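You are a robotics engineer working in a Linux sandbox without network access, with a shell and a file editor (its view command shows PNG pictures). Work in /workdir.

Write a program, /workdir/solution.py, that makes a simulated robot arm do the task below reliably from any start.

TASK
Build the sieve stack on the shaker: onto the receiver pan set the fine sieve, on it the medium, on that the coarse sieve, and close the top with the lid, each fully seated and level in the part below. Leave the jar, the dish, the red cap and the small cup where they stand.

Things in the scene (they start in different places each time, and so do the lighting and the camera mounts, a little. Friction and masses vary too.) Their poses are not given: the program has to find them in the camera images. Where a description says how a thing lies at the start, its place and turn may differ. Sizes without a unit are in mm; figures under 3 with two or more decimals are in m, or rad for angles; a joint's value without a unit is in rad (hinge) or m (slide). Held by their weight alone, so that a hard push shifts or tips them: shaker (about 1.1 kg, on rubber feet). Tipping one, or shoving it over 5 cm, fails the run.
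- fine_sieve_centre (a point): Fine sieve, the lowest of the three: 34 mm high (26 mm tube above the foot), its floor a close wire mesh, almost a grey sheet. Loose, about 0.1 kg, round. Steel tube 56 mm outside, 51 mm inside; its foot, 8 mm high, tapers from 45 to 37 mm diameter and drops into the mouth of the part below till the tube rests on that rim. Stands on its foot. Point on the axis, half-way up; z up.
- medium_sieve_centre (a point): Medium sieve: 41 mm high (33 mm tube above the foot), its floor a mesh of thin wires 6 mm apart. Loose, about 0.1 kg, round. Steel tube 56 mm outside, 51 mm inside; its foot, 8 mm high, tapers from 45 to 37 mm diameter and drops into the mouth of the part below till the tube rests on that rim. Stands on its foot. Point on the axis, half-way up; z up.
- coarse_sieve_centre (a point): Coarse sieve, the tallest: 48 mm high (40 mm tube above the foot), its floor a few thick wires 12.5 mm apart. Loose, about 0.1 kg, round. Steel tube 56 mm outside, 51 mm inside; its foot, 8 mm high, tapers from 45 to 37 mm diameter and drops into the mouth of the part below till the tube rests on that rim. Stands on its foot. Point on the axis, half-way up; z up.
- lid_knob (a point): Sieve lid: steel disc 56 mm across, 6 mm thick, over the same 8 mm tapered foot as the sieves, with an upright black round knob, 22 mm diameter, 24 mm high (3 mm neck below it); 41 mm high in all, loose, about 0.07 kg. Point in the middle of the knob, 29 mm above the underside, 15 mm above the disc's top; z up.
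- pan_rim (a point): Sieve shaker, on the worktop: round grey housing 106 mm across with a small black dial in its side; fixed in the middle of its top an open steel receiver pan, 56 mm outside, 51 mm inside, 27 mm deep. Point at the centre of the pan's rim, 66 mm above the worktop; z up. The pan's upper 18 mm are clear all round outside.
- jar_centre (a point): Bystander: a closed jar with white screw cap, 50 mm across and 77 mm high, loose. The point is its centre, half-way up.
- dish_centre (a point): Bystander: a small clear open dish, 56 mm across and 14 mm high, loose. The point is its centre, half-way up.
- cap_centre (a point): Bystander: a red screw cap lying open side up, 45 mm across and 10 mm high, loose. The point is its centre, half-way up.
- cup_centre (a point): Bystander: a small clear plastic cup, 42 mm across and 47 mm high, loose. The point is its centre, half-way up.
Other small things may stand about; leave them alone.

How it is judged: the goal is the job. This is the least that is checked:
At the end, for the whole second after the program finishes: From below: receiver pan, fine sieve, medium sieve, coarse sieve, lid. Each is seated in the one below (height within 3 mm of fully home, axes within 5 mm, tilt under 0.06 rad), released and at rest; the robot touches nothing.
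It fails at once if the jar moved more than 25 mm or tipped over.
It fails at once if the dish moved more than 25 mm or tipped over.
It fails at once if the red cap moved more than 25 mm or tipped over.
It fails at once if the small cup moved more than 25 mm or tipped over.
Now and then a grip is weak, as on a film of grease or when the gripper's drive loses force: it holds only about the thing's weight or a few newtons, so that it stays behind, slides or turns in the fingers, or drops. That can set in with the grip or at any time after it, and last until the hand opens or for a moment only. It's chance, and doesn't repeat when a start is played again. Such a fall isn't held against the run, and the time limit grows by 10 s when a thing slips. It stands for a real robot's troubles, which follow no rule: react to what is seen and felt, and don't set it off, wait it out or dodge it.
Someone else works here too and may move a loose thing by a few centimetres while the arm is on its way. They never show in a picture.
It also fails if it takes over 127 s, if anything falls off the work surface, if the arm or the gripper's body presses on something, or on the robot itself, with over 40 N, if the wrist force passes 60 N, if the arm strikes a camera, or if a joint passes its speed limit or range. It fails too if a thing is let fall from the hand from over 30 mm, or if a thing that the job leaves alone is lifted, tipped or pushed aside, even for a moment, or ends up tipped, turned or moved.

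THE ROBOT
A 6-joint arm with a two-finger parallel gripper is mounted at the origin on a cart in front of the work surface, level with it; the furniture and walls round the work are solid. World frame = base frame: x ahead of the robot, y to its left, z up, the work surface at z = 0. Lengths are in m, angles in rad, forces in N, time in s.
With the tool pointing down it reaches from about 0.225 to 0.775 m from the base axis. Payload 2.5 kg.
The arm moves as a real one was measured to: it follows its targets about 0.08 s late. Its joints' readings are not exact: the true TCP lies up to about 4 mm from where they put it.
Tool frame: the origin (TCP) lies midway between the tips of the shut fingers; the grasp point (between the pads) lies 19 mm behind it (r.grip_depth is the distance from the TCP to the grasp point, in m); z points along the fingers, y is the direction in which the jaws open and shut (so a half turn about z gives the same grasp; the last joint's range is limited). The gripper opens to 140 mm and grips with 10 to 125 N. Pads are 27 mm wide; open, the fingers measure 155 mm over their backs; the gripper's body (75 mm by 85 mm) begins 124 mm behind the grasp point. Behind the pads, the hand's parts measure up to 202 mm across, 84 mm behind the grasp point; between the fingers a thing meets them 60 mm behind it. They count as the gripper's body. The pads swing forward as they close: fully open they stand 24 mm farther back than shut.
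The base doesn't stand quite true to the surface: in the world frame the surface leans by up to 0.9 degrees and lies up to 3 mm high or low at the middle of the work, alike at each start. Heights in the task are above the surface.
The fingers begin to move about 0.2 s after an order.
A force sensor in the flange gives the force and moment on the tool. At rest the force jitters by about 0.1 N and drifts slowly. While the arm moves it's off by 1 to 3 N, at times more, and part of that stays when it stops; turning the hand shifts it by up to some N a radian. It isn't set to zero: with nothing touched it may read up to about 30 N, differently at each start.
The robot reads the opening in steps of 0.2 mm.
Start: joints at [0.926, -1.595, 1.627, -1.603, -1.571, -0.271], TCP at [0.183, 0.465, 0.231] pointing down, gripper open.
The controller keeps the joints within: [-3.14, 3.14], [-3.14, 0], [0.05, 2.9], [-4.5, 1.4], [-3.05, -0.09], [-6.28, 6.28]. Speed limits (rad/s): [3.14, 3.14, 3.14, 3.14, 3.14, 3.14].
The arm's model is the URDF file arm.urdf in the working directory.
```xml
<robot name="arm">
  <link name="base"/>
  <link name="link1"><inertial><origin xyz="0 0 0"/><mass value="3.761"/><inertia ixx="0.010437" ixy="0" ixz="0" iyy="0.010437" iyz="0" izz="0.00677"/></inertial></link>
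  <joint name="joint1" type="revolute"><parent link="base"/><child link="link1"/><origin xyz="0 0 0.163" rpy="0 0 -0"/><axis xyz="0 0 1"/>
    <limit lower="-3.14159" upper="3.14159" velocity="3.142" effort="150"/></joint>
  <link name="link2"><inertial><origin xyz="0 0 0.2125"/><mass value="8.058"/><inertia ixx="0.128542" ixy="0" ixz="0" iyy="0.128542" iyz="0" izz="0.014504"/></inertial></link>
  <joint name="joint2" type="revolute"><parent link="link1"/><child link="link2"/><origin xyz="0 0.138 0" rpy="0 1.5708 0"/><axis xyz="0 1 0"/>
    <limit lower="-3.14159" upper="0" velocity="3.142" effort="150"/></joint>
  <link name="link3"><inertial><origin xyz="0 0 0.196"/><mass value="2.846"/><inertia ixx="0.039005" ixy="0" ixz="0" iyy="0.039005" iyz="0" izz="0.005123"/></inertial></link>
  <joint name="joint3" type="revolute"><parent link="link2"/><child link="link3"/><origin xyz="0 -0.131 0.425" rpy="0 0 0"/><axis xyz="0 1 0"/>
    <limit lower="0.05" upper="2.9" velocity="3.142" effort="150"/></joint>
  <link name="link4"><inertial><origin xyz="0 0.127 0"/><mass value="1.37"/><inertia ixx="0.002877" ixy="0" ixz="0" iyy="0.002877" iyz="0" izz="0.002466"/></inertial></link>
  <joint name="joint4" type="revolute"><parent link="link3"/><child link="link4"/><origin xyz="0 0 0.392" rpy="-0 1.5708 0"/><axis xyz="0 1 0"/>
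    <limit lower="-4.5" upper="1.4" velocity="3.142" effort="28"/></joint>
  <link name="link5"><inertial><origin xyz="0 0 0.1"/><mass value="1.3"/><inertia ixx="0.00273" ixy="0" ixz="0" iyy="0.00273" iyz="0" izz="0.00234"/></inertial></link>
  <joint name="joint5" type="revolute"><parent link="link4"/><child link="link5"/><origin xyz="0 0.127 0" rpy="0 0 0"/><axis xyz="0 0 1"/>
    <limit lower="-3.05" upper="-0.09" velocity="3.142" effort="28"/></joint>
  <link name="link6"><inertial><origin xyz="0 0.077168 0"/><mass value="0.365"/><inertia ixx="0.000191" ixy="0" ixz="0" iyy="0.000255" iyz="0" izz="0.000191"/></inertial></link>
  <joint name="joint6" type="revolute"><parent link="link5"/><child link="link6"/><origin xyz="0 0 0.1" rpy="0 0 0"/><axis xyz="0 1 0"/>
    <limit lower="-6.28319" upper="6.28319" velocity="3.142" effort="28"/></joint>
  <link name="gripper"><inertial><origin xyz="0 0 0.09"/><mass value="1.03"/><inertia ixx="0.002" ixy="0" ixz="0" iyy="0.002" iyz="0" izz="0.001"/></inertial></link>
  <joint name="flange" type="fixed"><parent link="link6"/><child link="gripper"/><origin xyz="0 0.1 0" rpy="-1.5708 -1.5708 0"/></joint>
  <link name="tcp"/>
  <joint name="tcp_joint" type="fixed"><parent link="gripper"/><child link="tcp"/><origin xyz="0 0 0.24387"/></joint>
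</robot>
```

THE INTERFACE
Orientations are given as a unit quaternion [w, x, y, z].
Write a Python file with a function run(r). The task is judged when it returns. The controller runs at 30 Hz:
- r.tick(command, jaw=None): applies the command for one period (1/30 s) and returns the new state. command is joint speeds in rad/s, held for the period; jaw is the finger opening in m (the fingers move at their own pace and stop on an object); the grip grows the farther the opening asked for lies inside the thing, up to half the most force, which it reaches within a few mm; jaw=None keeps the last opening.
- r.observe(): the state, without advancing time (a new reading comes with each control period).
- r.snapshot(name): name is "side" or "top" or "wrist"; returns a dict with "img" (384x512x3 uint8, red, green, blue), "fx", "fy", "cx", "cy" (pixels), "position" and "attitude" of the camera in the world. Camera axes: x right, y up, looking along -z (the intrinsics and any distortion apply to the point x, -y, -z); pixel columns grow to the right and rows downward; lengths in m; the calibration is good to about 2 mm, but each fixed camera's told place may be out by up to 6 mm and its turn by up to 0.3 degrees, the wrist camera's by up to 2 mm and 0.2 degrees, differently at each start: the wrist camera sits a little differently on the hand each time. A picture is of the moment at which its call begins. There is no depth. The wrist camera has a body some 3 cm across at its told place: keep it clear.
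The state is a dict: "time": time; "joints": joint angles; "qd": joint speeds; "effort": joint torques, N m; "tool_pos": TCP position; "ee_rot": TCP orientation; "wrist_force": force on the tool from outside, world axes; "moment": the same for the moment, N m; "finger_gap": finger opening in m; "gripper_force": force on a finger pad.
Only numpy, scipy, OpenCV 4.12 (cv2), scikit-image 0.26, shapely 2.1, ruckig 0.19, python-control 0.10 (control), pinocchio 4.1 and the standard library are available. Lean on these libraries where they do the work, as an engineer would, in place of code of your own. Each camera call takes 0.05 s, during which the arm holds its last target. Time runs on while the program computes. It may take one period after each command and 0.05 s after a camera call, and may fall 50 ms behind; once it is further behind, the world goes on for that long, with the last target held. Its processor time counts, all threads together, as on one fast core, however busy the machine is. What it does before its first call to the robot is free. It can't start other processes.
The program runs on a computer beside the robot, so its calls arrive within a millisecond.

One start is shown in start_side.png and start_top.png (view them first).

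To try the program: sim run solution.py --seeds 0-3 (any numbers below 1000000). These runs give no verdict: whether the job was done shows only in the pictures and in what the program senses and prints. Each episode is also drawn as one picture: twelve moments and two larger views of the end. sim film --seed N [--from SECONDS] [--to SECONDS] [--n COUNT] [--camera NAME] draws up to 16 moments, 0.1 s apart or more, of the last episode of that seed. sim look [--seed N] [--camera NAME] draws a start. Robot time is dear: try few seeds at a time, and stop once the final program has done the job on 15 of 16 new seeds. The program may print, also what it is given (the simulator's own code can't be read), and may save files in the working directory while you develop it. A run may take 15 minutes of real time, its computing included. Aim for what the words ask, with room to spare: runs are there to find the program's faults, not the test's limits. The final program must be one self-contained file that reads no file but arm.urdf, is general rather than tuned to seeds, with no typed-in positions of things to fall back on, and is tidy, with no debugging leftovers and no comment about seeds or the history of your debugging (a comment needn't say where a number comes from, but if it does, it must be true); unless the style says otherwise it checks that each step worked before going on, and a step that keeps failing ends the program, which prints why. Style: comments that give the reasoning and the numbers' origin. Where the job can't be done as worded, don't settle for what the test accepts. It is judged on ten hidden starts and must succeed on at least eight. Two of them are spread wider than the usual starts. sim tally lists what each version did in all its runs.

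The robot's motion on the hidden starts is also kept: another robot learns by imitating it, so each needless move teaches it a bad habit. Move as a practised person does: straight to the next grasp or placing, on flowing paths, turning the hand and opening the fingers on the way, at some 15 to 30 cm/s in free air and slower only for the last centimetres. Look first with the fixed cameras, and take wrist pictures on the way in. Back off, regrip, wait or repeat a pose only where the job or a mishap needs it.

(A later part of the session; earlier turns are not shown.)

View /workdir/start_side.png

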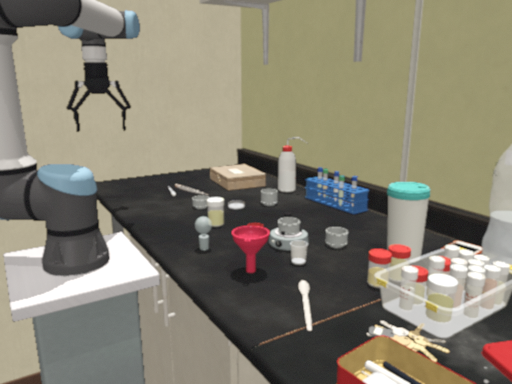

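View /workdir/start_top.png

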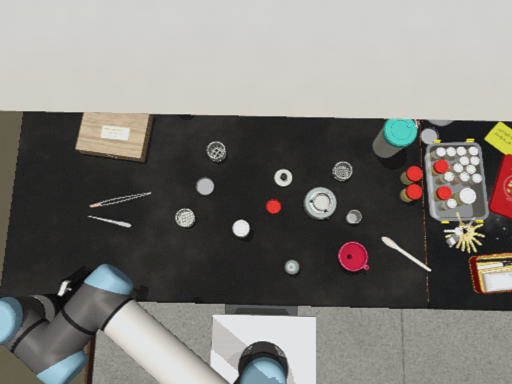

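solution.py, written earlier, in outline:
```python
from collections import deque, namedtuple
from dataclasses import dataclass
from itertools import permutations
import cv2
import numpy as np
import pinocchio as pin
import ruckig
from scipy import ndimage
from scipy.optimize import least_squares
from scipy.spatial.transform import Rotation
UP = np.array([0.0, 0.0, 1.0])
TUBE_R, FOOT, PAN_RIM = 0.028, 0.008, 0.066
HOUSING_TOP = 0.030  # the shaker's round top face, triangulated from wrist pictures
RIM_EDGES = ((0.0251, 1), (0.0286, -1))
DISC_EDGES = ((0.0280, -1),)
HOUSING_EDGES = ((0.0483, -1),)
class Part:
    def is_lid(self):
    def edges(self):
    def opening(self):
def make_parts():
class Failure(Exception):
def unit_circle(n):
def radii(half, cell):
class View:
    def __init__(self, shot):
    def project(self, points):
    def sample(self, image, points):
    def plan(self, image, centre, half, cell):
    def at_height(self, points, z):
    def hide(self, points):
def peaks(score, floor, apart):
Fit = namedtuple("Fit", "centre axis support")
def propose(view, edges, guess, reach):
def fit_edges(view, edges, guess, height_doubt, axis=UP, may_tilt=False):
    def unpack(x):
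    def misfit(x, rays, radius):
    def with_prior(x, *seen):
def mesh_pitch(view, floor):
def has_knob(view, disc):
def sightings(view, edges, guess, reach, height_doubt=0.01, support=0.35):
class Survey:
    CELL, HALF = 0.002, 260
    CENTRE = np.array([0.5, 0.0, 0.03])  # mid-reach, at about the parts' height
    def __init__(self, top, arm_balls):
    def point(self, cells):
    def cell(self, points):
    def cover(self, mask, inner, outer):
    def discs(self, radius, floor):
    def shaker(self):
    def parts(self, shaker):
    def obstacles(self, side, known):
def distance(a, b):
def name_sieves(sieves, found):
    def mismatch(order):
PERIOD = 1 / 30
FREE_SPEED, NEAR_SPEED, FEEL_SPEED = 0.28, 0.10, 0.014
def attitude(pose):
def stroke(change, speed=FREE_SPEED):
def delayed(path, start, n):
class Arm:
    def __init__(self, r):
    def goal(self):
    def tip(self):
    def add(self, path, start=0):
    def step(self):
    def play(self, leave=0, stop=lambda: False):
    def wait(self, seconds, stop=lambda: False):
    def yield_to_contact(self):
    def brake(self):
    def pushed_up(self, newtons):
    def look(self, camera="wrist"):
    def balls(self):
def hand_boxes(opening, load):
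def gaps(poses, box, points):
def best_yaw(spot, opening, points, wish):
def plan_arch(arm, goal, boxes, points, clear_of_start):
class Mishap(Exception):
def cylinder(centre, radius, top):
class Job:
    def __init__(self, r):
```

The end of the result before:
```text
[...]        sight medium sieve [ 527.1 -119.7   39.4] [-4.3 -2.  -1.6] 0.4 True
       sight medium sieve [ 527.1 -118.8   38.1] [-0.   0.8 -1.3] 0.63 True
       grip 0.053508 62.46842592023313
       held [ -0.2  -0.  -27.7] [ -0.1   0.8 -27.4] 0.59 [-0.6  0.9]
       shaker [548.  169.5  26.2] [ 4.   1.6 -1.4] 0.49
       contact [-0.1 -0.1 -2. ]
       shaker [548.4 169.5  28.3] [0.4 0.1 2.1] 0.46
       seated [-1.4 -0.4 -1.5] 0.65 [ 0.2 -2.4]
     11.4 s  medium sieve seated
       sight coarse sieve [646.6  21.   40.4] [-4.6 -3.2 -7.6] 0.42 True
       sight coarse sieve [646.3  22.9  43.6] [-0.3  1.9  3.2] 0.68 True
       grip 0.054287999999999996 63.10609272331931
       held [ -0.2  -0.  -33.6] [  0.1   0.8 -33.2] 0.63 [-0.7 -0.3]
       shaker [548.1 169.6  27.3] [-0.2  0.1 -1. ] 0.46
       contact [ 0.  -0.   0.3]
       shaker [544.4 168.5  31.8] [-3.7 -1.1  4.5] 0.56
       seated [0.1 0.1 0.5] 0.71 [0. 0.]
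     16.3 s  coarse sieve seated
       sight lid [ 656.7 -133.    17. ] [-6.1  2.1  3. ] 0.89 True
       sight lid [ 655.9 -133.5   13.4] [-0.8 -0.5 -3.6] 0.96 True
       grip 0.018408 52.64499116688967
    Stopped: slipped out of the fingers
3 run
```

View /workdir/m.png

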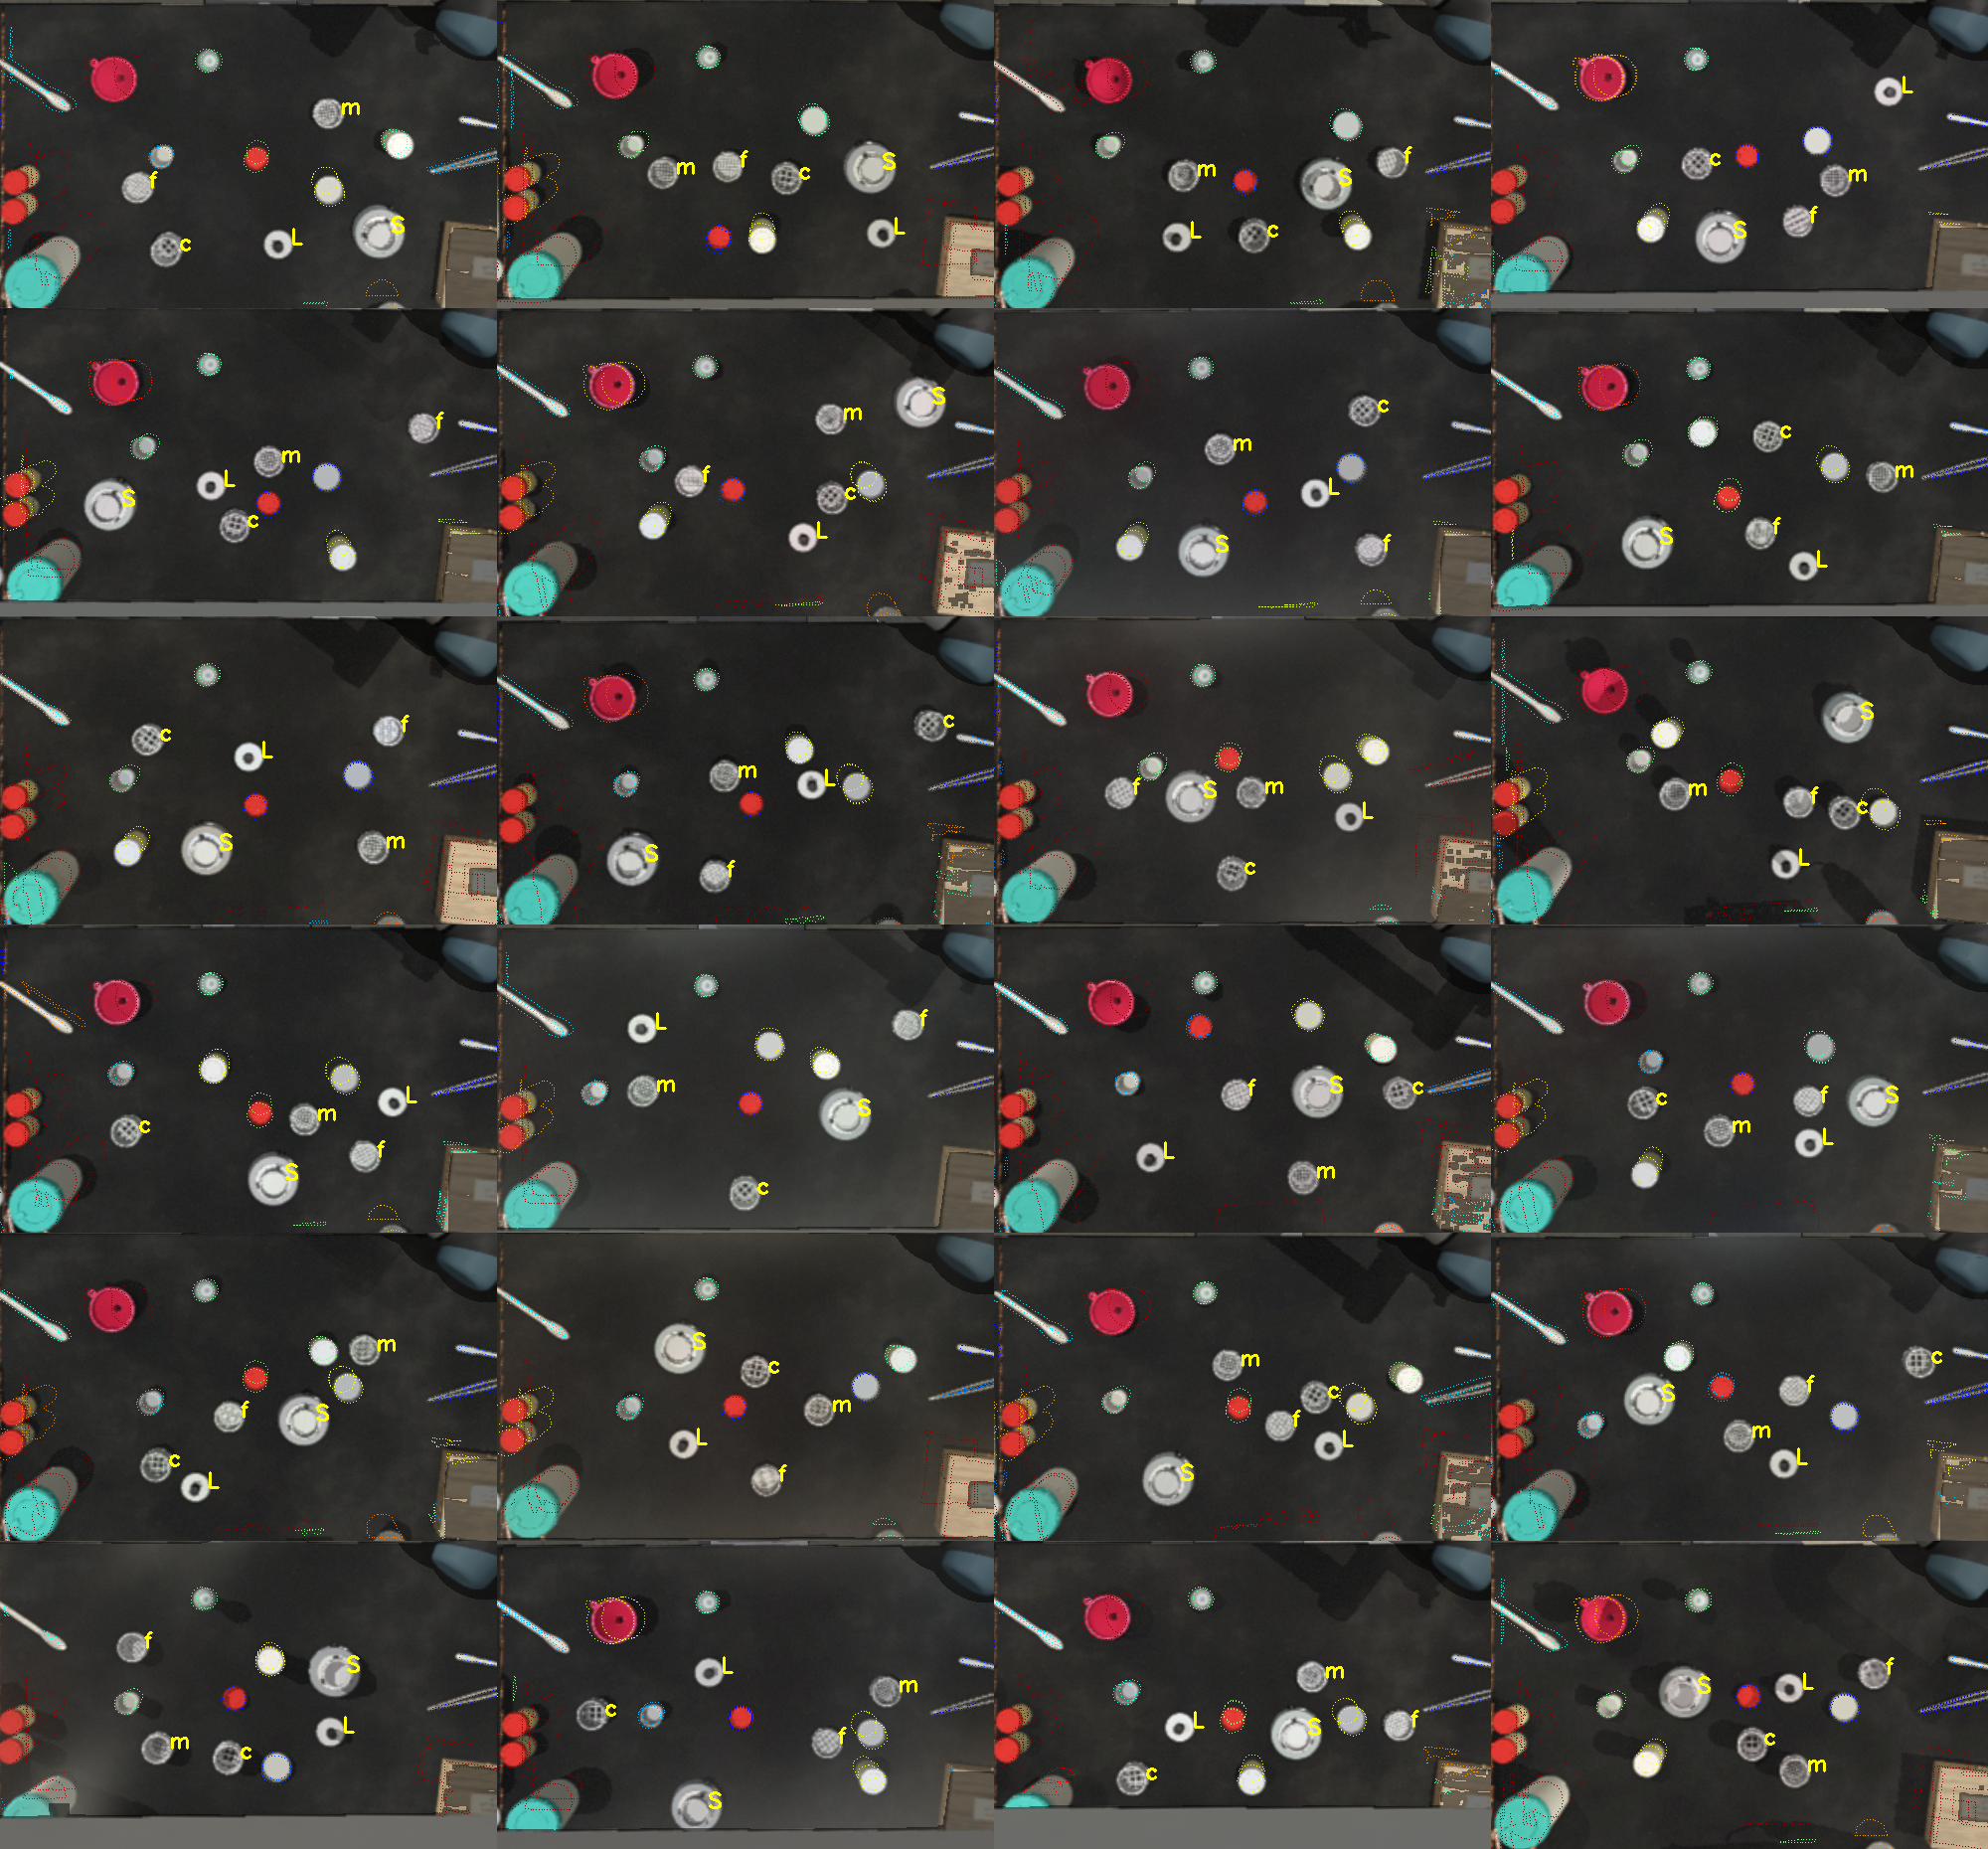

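```bash
cd /workdir; cat > show.py <<'E'
import pickle,cv2,numpy as np,sys,matplotlib.pyplot as plt
log,shots=pickle.load(open(f'data/r_{sys.argv[1]}.pkl','rb'))
t0,t1=(float(sys.argv[2]),float(sys.argv[3])) if len(sys.argv)>2 else (0,999)
ims=[]
for n,s,w in shots:
    if not t0<=s['time']<=t1 or s['time']<.3: continue
    im=cv2.resize(w['img'][40:310,125:395],(480,480),interpolation=cv2.INTER_CUBIC) if n=='wrist' and len(sys.argv)<5 else cv2.resize(np.pad(w['img'],((0,128),(0,0),(0,0))),(480,480))
    cv2.putText(im,'%.1f'%s['time'],(5,25),0,.8,(255,255,0),2);ims.append(im)
ims+=[ims[0]*0]*(-len(ims)%4)
cv2.imwrite('m.png',np.vstack([np.hstack(ims[i:i+4]) for i in range(0,len(ims),4)])[...,::-1])
log=[l for l in log if t0<=l[2]['time']<=t1]
g=lambda k:np.array([l[2][k] for l in log]);t=g('time');p=g('tool_pos')
fig,a=plt.subplots(5,1,figsize=(18,13),sharex=True)
a[0].plot(t,p[:,2]);v=np.diff(p,axis=0)/np.diff(t)[:,None];a[1].plot(t[1:],np.linalg.norm(v,axis=1),t[1:],np.linalg.norm(v[:,:2],axis=1),t[1:],v[:,2])
a[2].plot(t,g('wrist_force')-g('wrist_force')[0]);a[3].plot(t,g('finger_gap')*1000,t,g('gripper_force'));a[4].plot(t,g('qd'))
for x in a:x.grid()
plt.tight_layout();plt.savefig('p.png')
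E
python show.py 0; python -c "
import pickle
for s in (1,2):
  log,_=pickle.load(open(f'data/r_{s}.pkl','rb'));print([(round(l[2]['finger_gap']*1000,1),round(l[2]['gripper_force'])) for l in log[-8:]])"
```

View /workdir/m.png

View /workdir/p.png

```text
[(82.1, 0), (82.1, 0), (82.1, 0), (76.1, 0), (68.0, 0), (59.6, 0), (52.4, 50), (51.8, 63)]
[(48.0, 0), (48.0, 0), (48.0, 0), (42.1, 0), (34.0, 0), (25.6, 0), (18.4, 53), (17.9, 63)]
```

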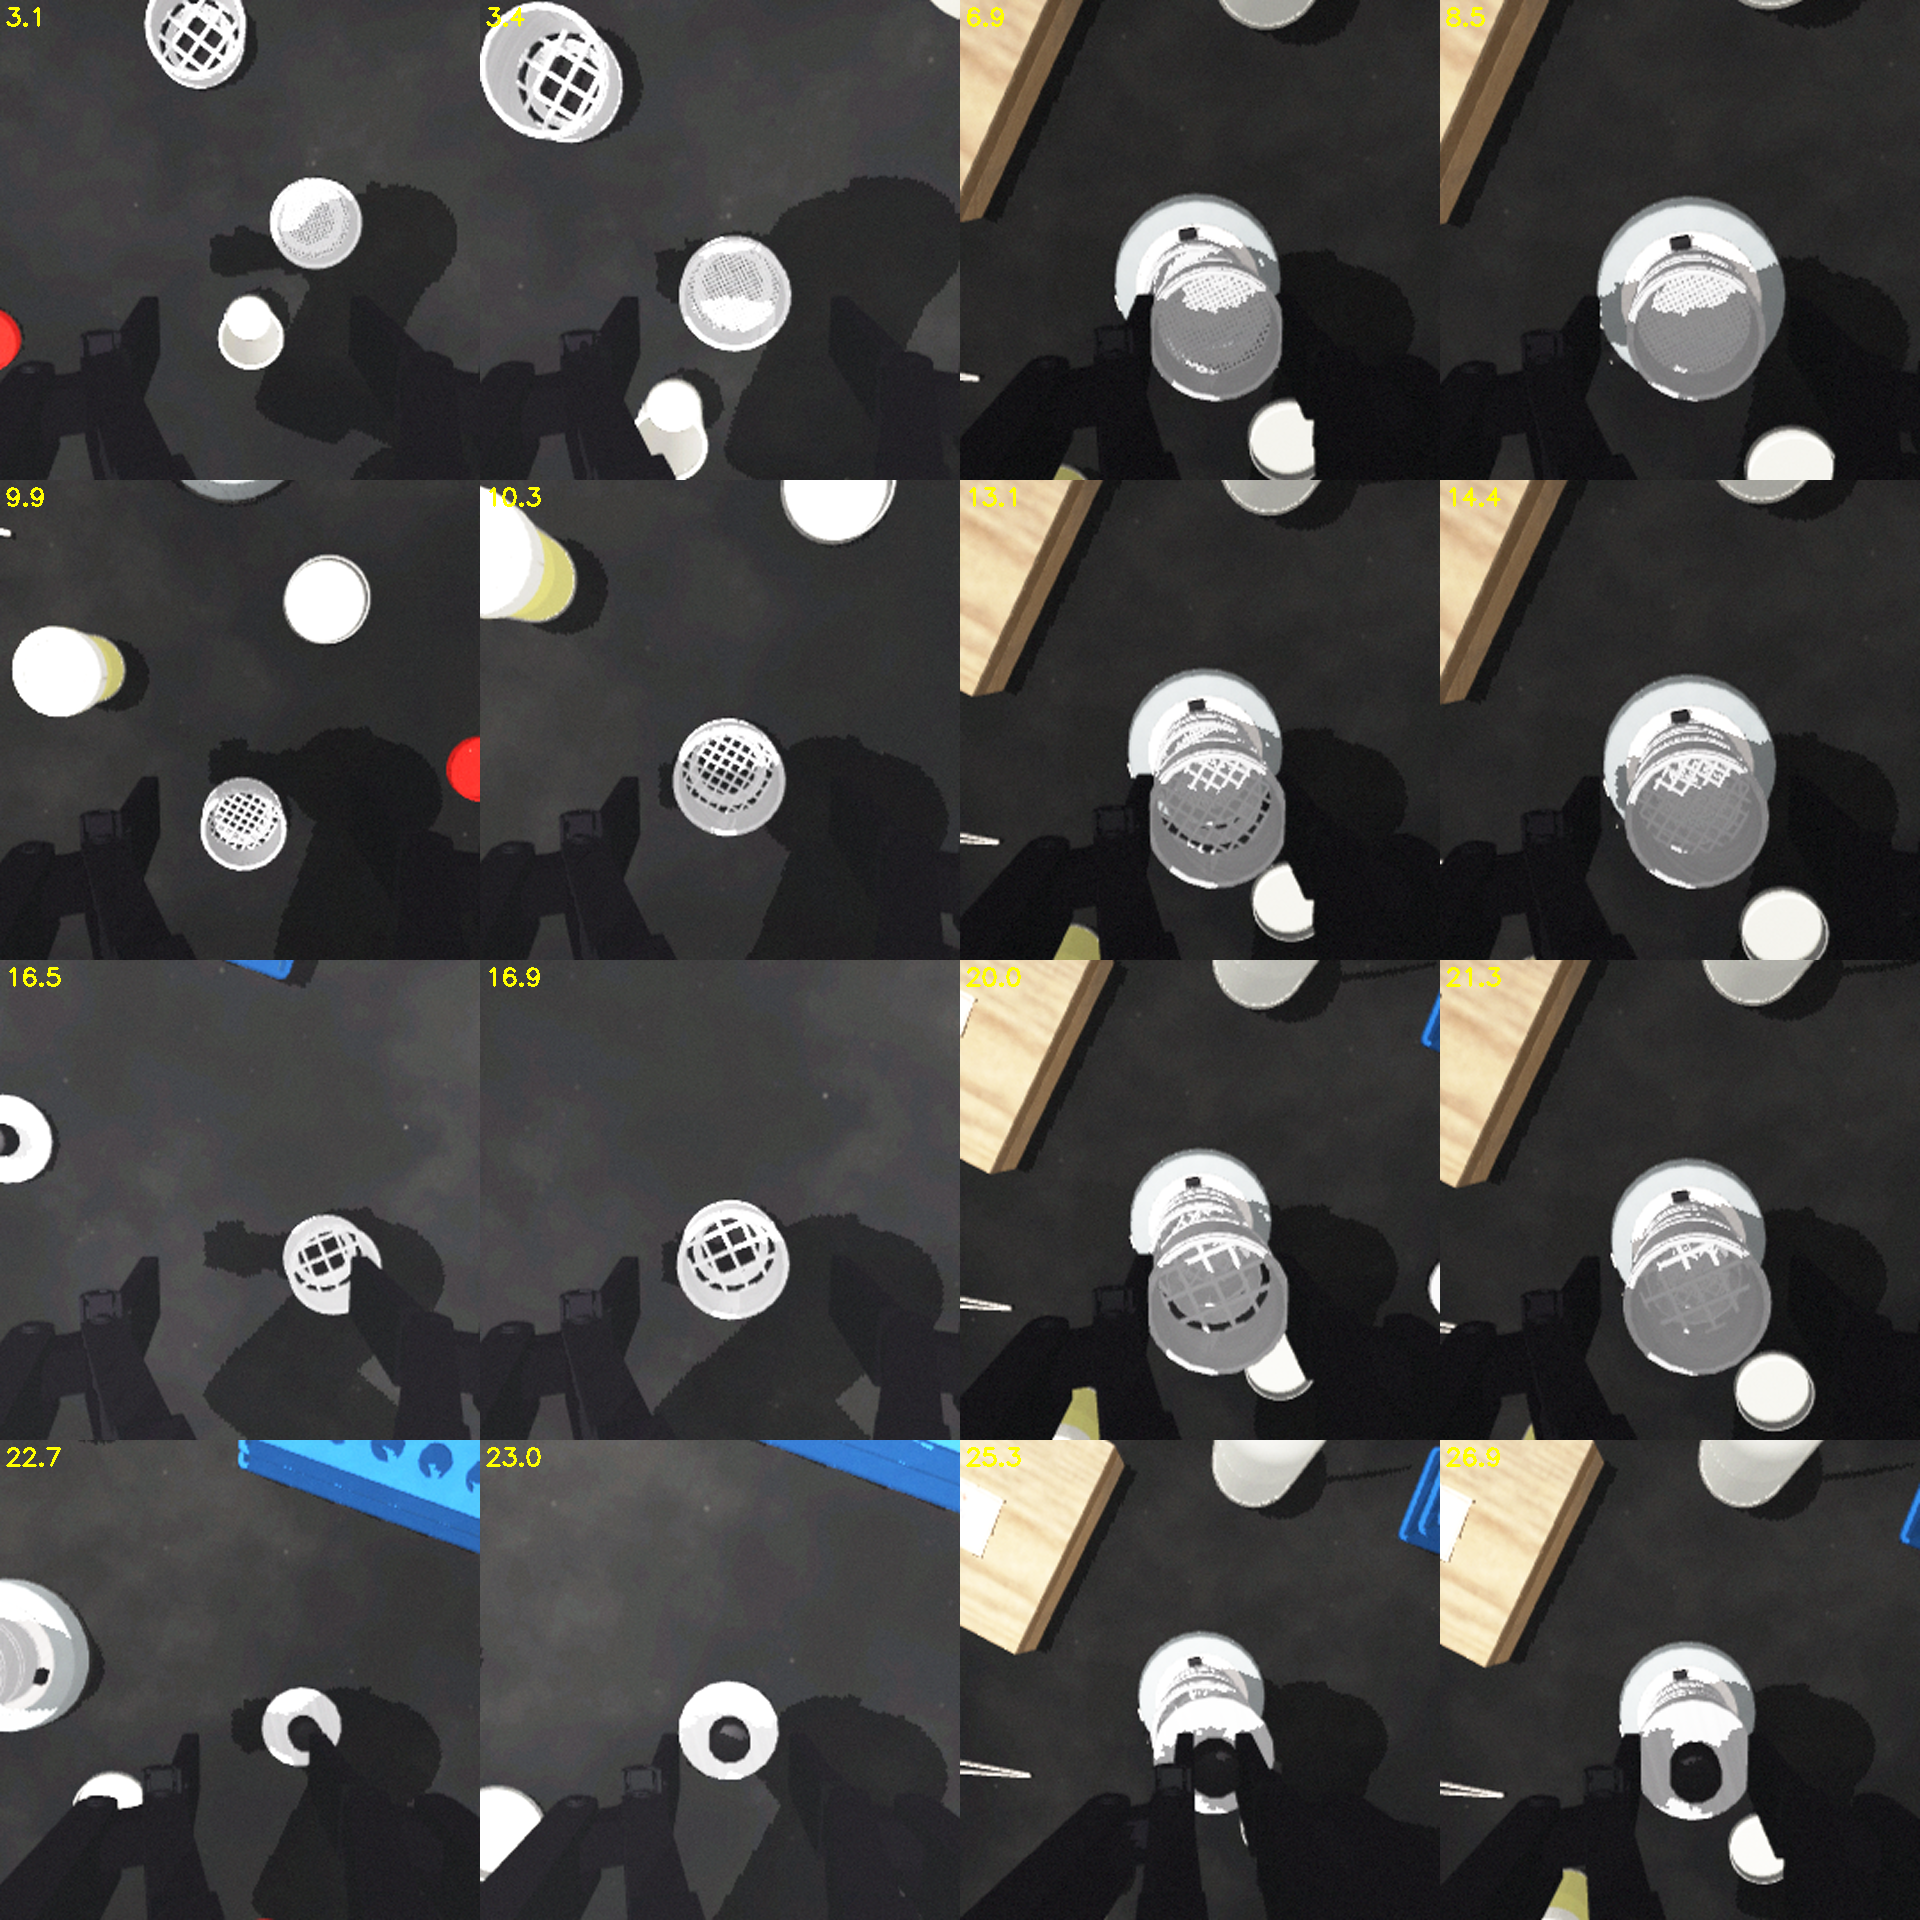

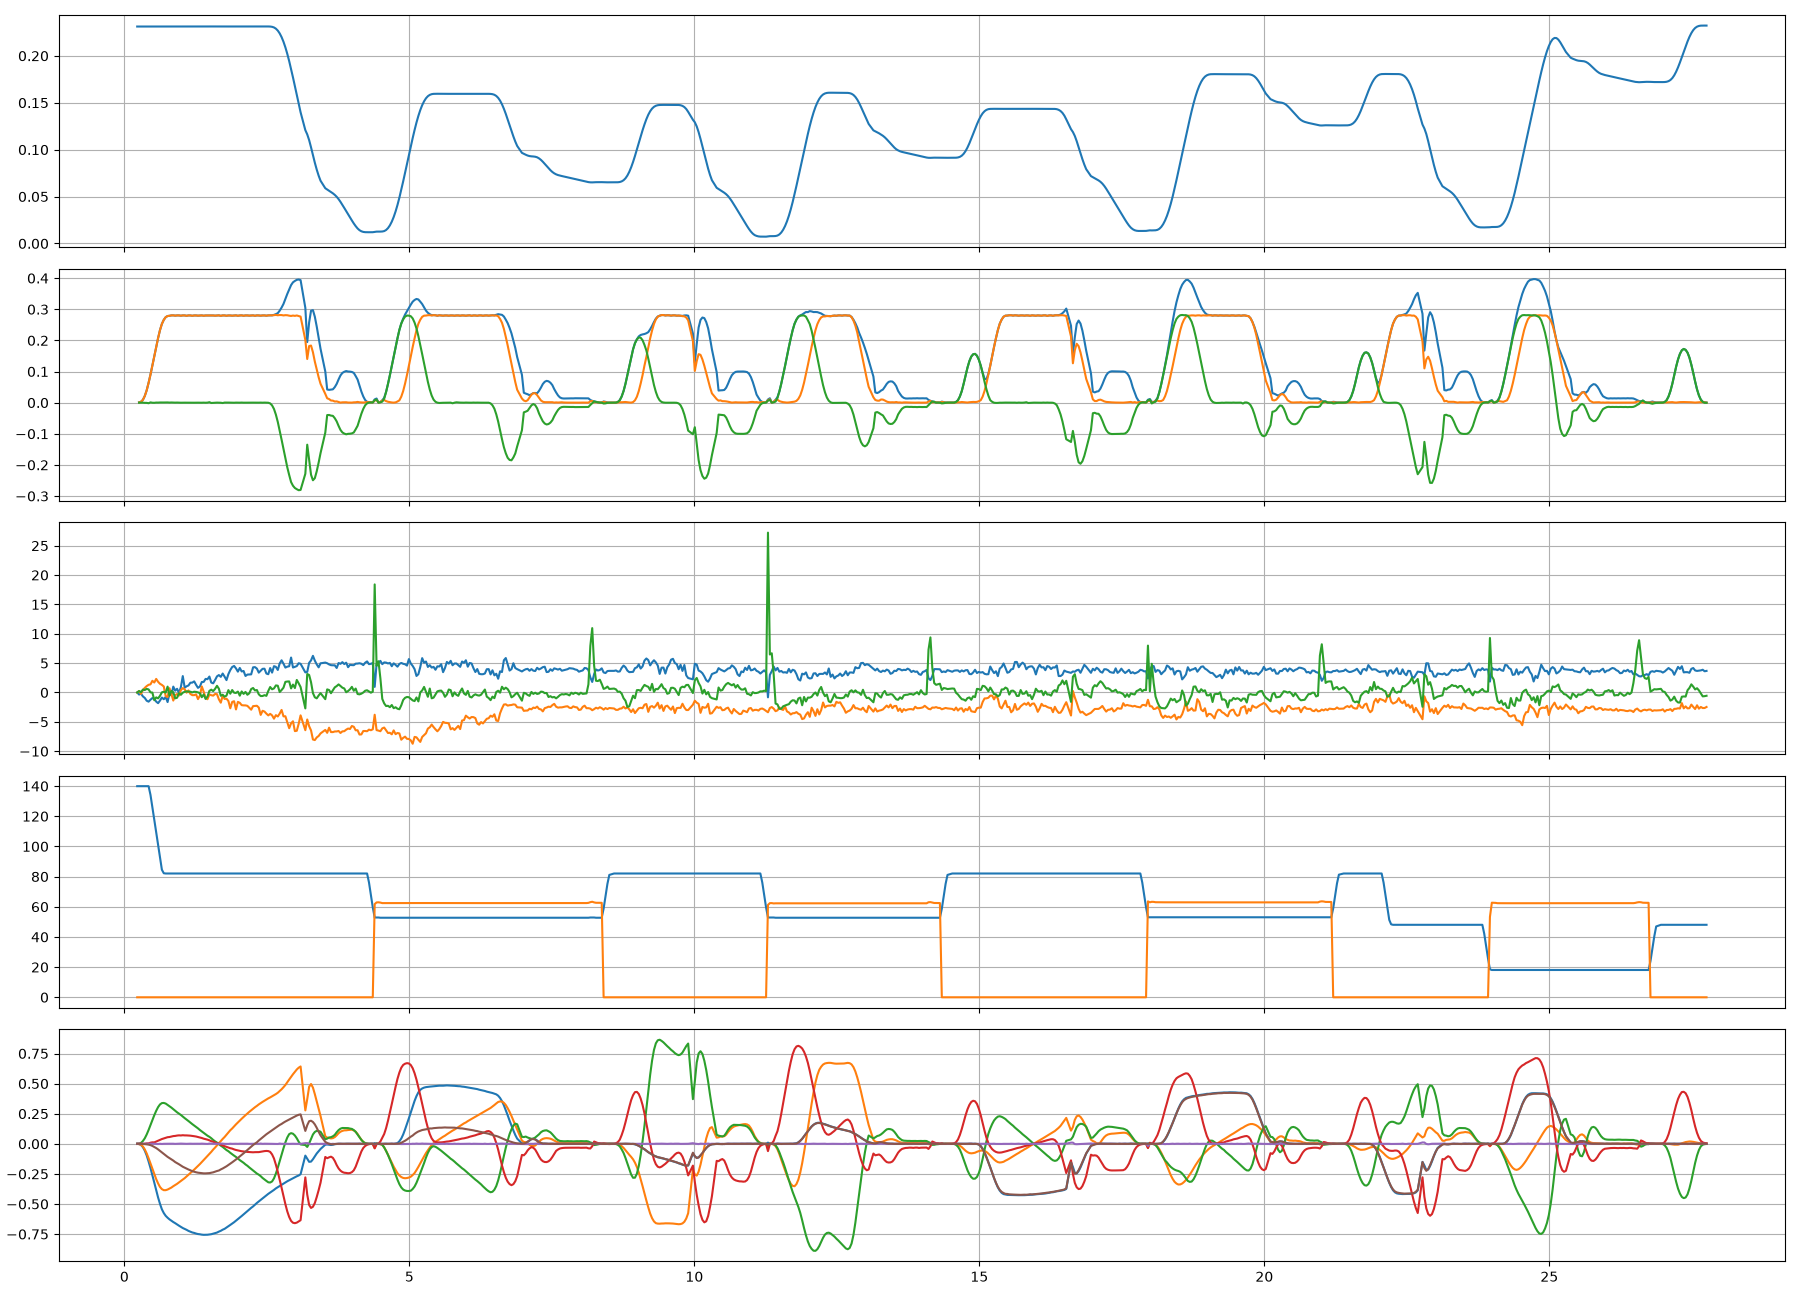

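```bash
cd /workdir; cat > a8.py <<'E'
from solution import *
import pickle,glob
np.set_printoptions(precision=2,suppress=True,linewidth=160)
fs=sorted(glob.glob('data/f_*'))
for f,c in ((1,[520.4,248,26.8]),(2,[544,167.4,26.7])):
    d=pickle.load(open(fs[f],'rb'));c=np.array(c)/1000;D=[]
    for s,w in d['w'][:4]:
        v=View(w);u=unit_circle(120);st=np.arange(.044,.066,.0001)
        p=np.log(v.sample(v.grey,c+u[:,None]*st[None,:,None])+10);g=-ndimage.gaussian_filter1d(p,4,order=1,mode='nearest')
        ok=np.isfinite(g).all(1);b=np.nan_to_num(g).argmax(1);D.append((v,(c+u*st[b][:,None])[ok]))
    def res(x):
        o=[]
        for v,P in D:
            o.append(np.minimum(*[np.linalg.norm(v.at_height(P,z)[:,:2]*1000-x[:2],axis=1)-r for r,z in ((x[2],c[2]),(x[3],c[2]-x[4]/1000))]))
        return np.concatenate(o)
    S=least_squares(res,np.r_[c[:2]*1000,48.3,48.3,25],loss='cauchy',f_scale=.3);print(S.x,np.percentile(abs(S.fun),[50,75,90]))
E
python a8.py
```

```text
[520.35 247.89  48.62  47.31  43.68] [0.27 0.76 3.41]
[544.   167.35  48.98  50.74  28.01] [0.33 0.81 1.88]
```

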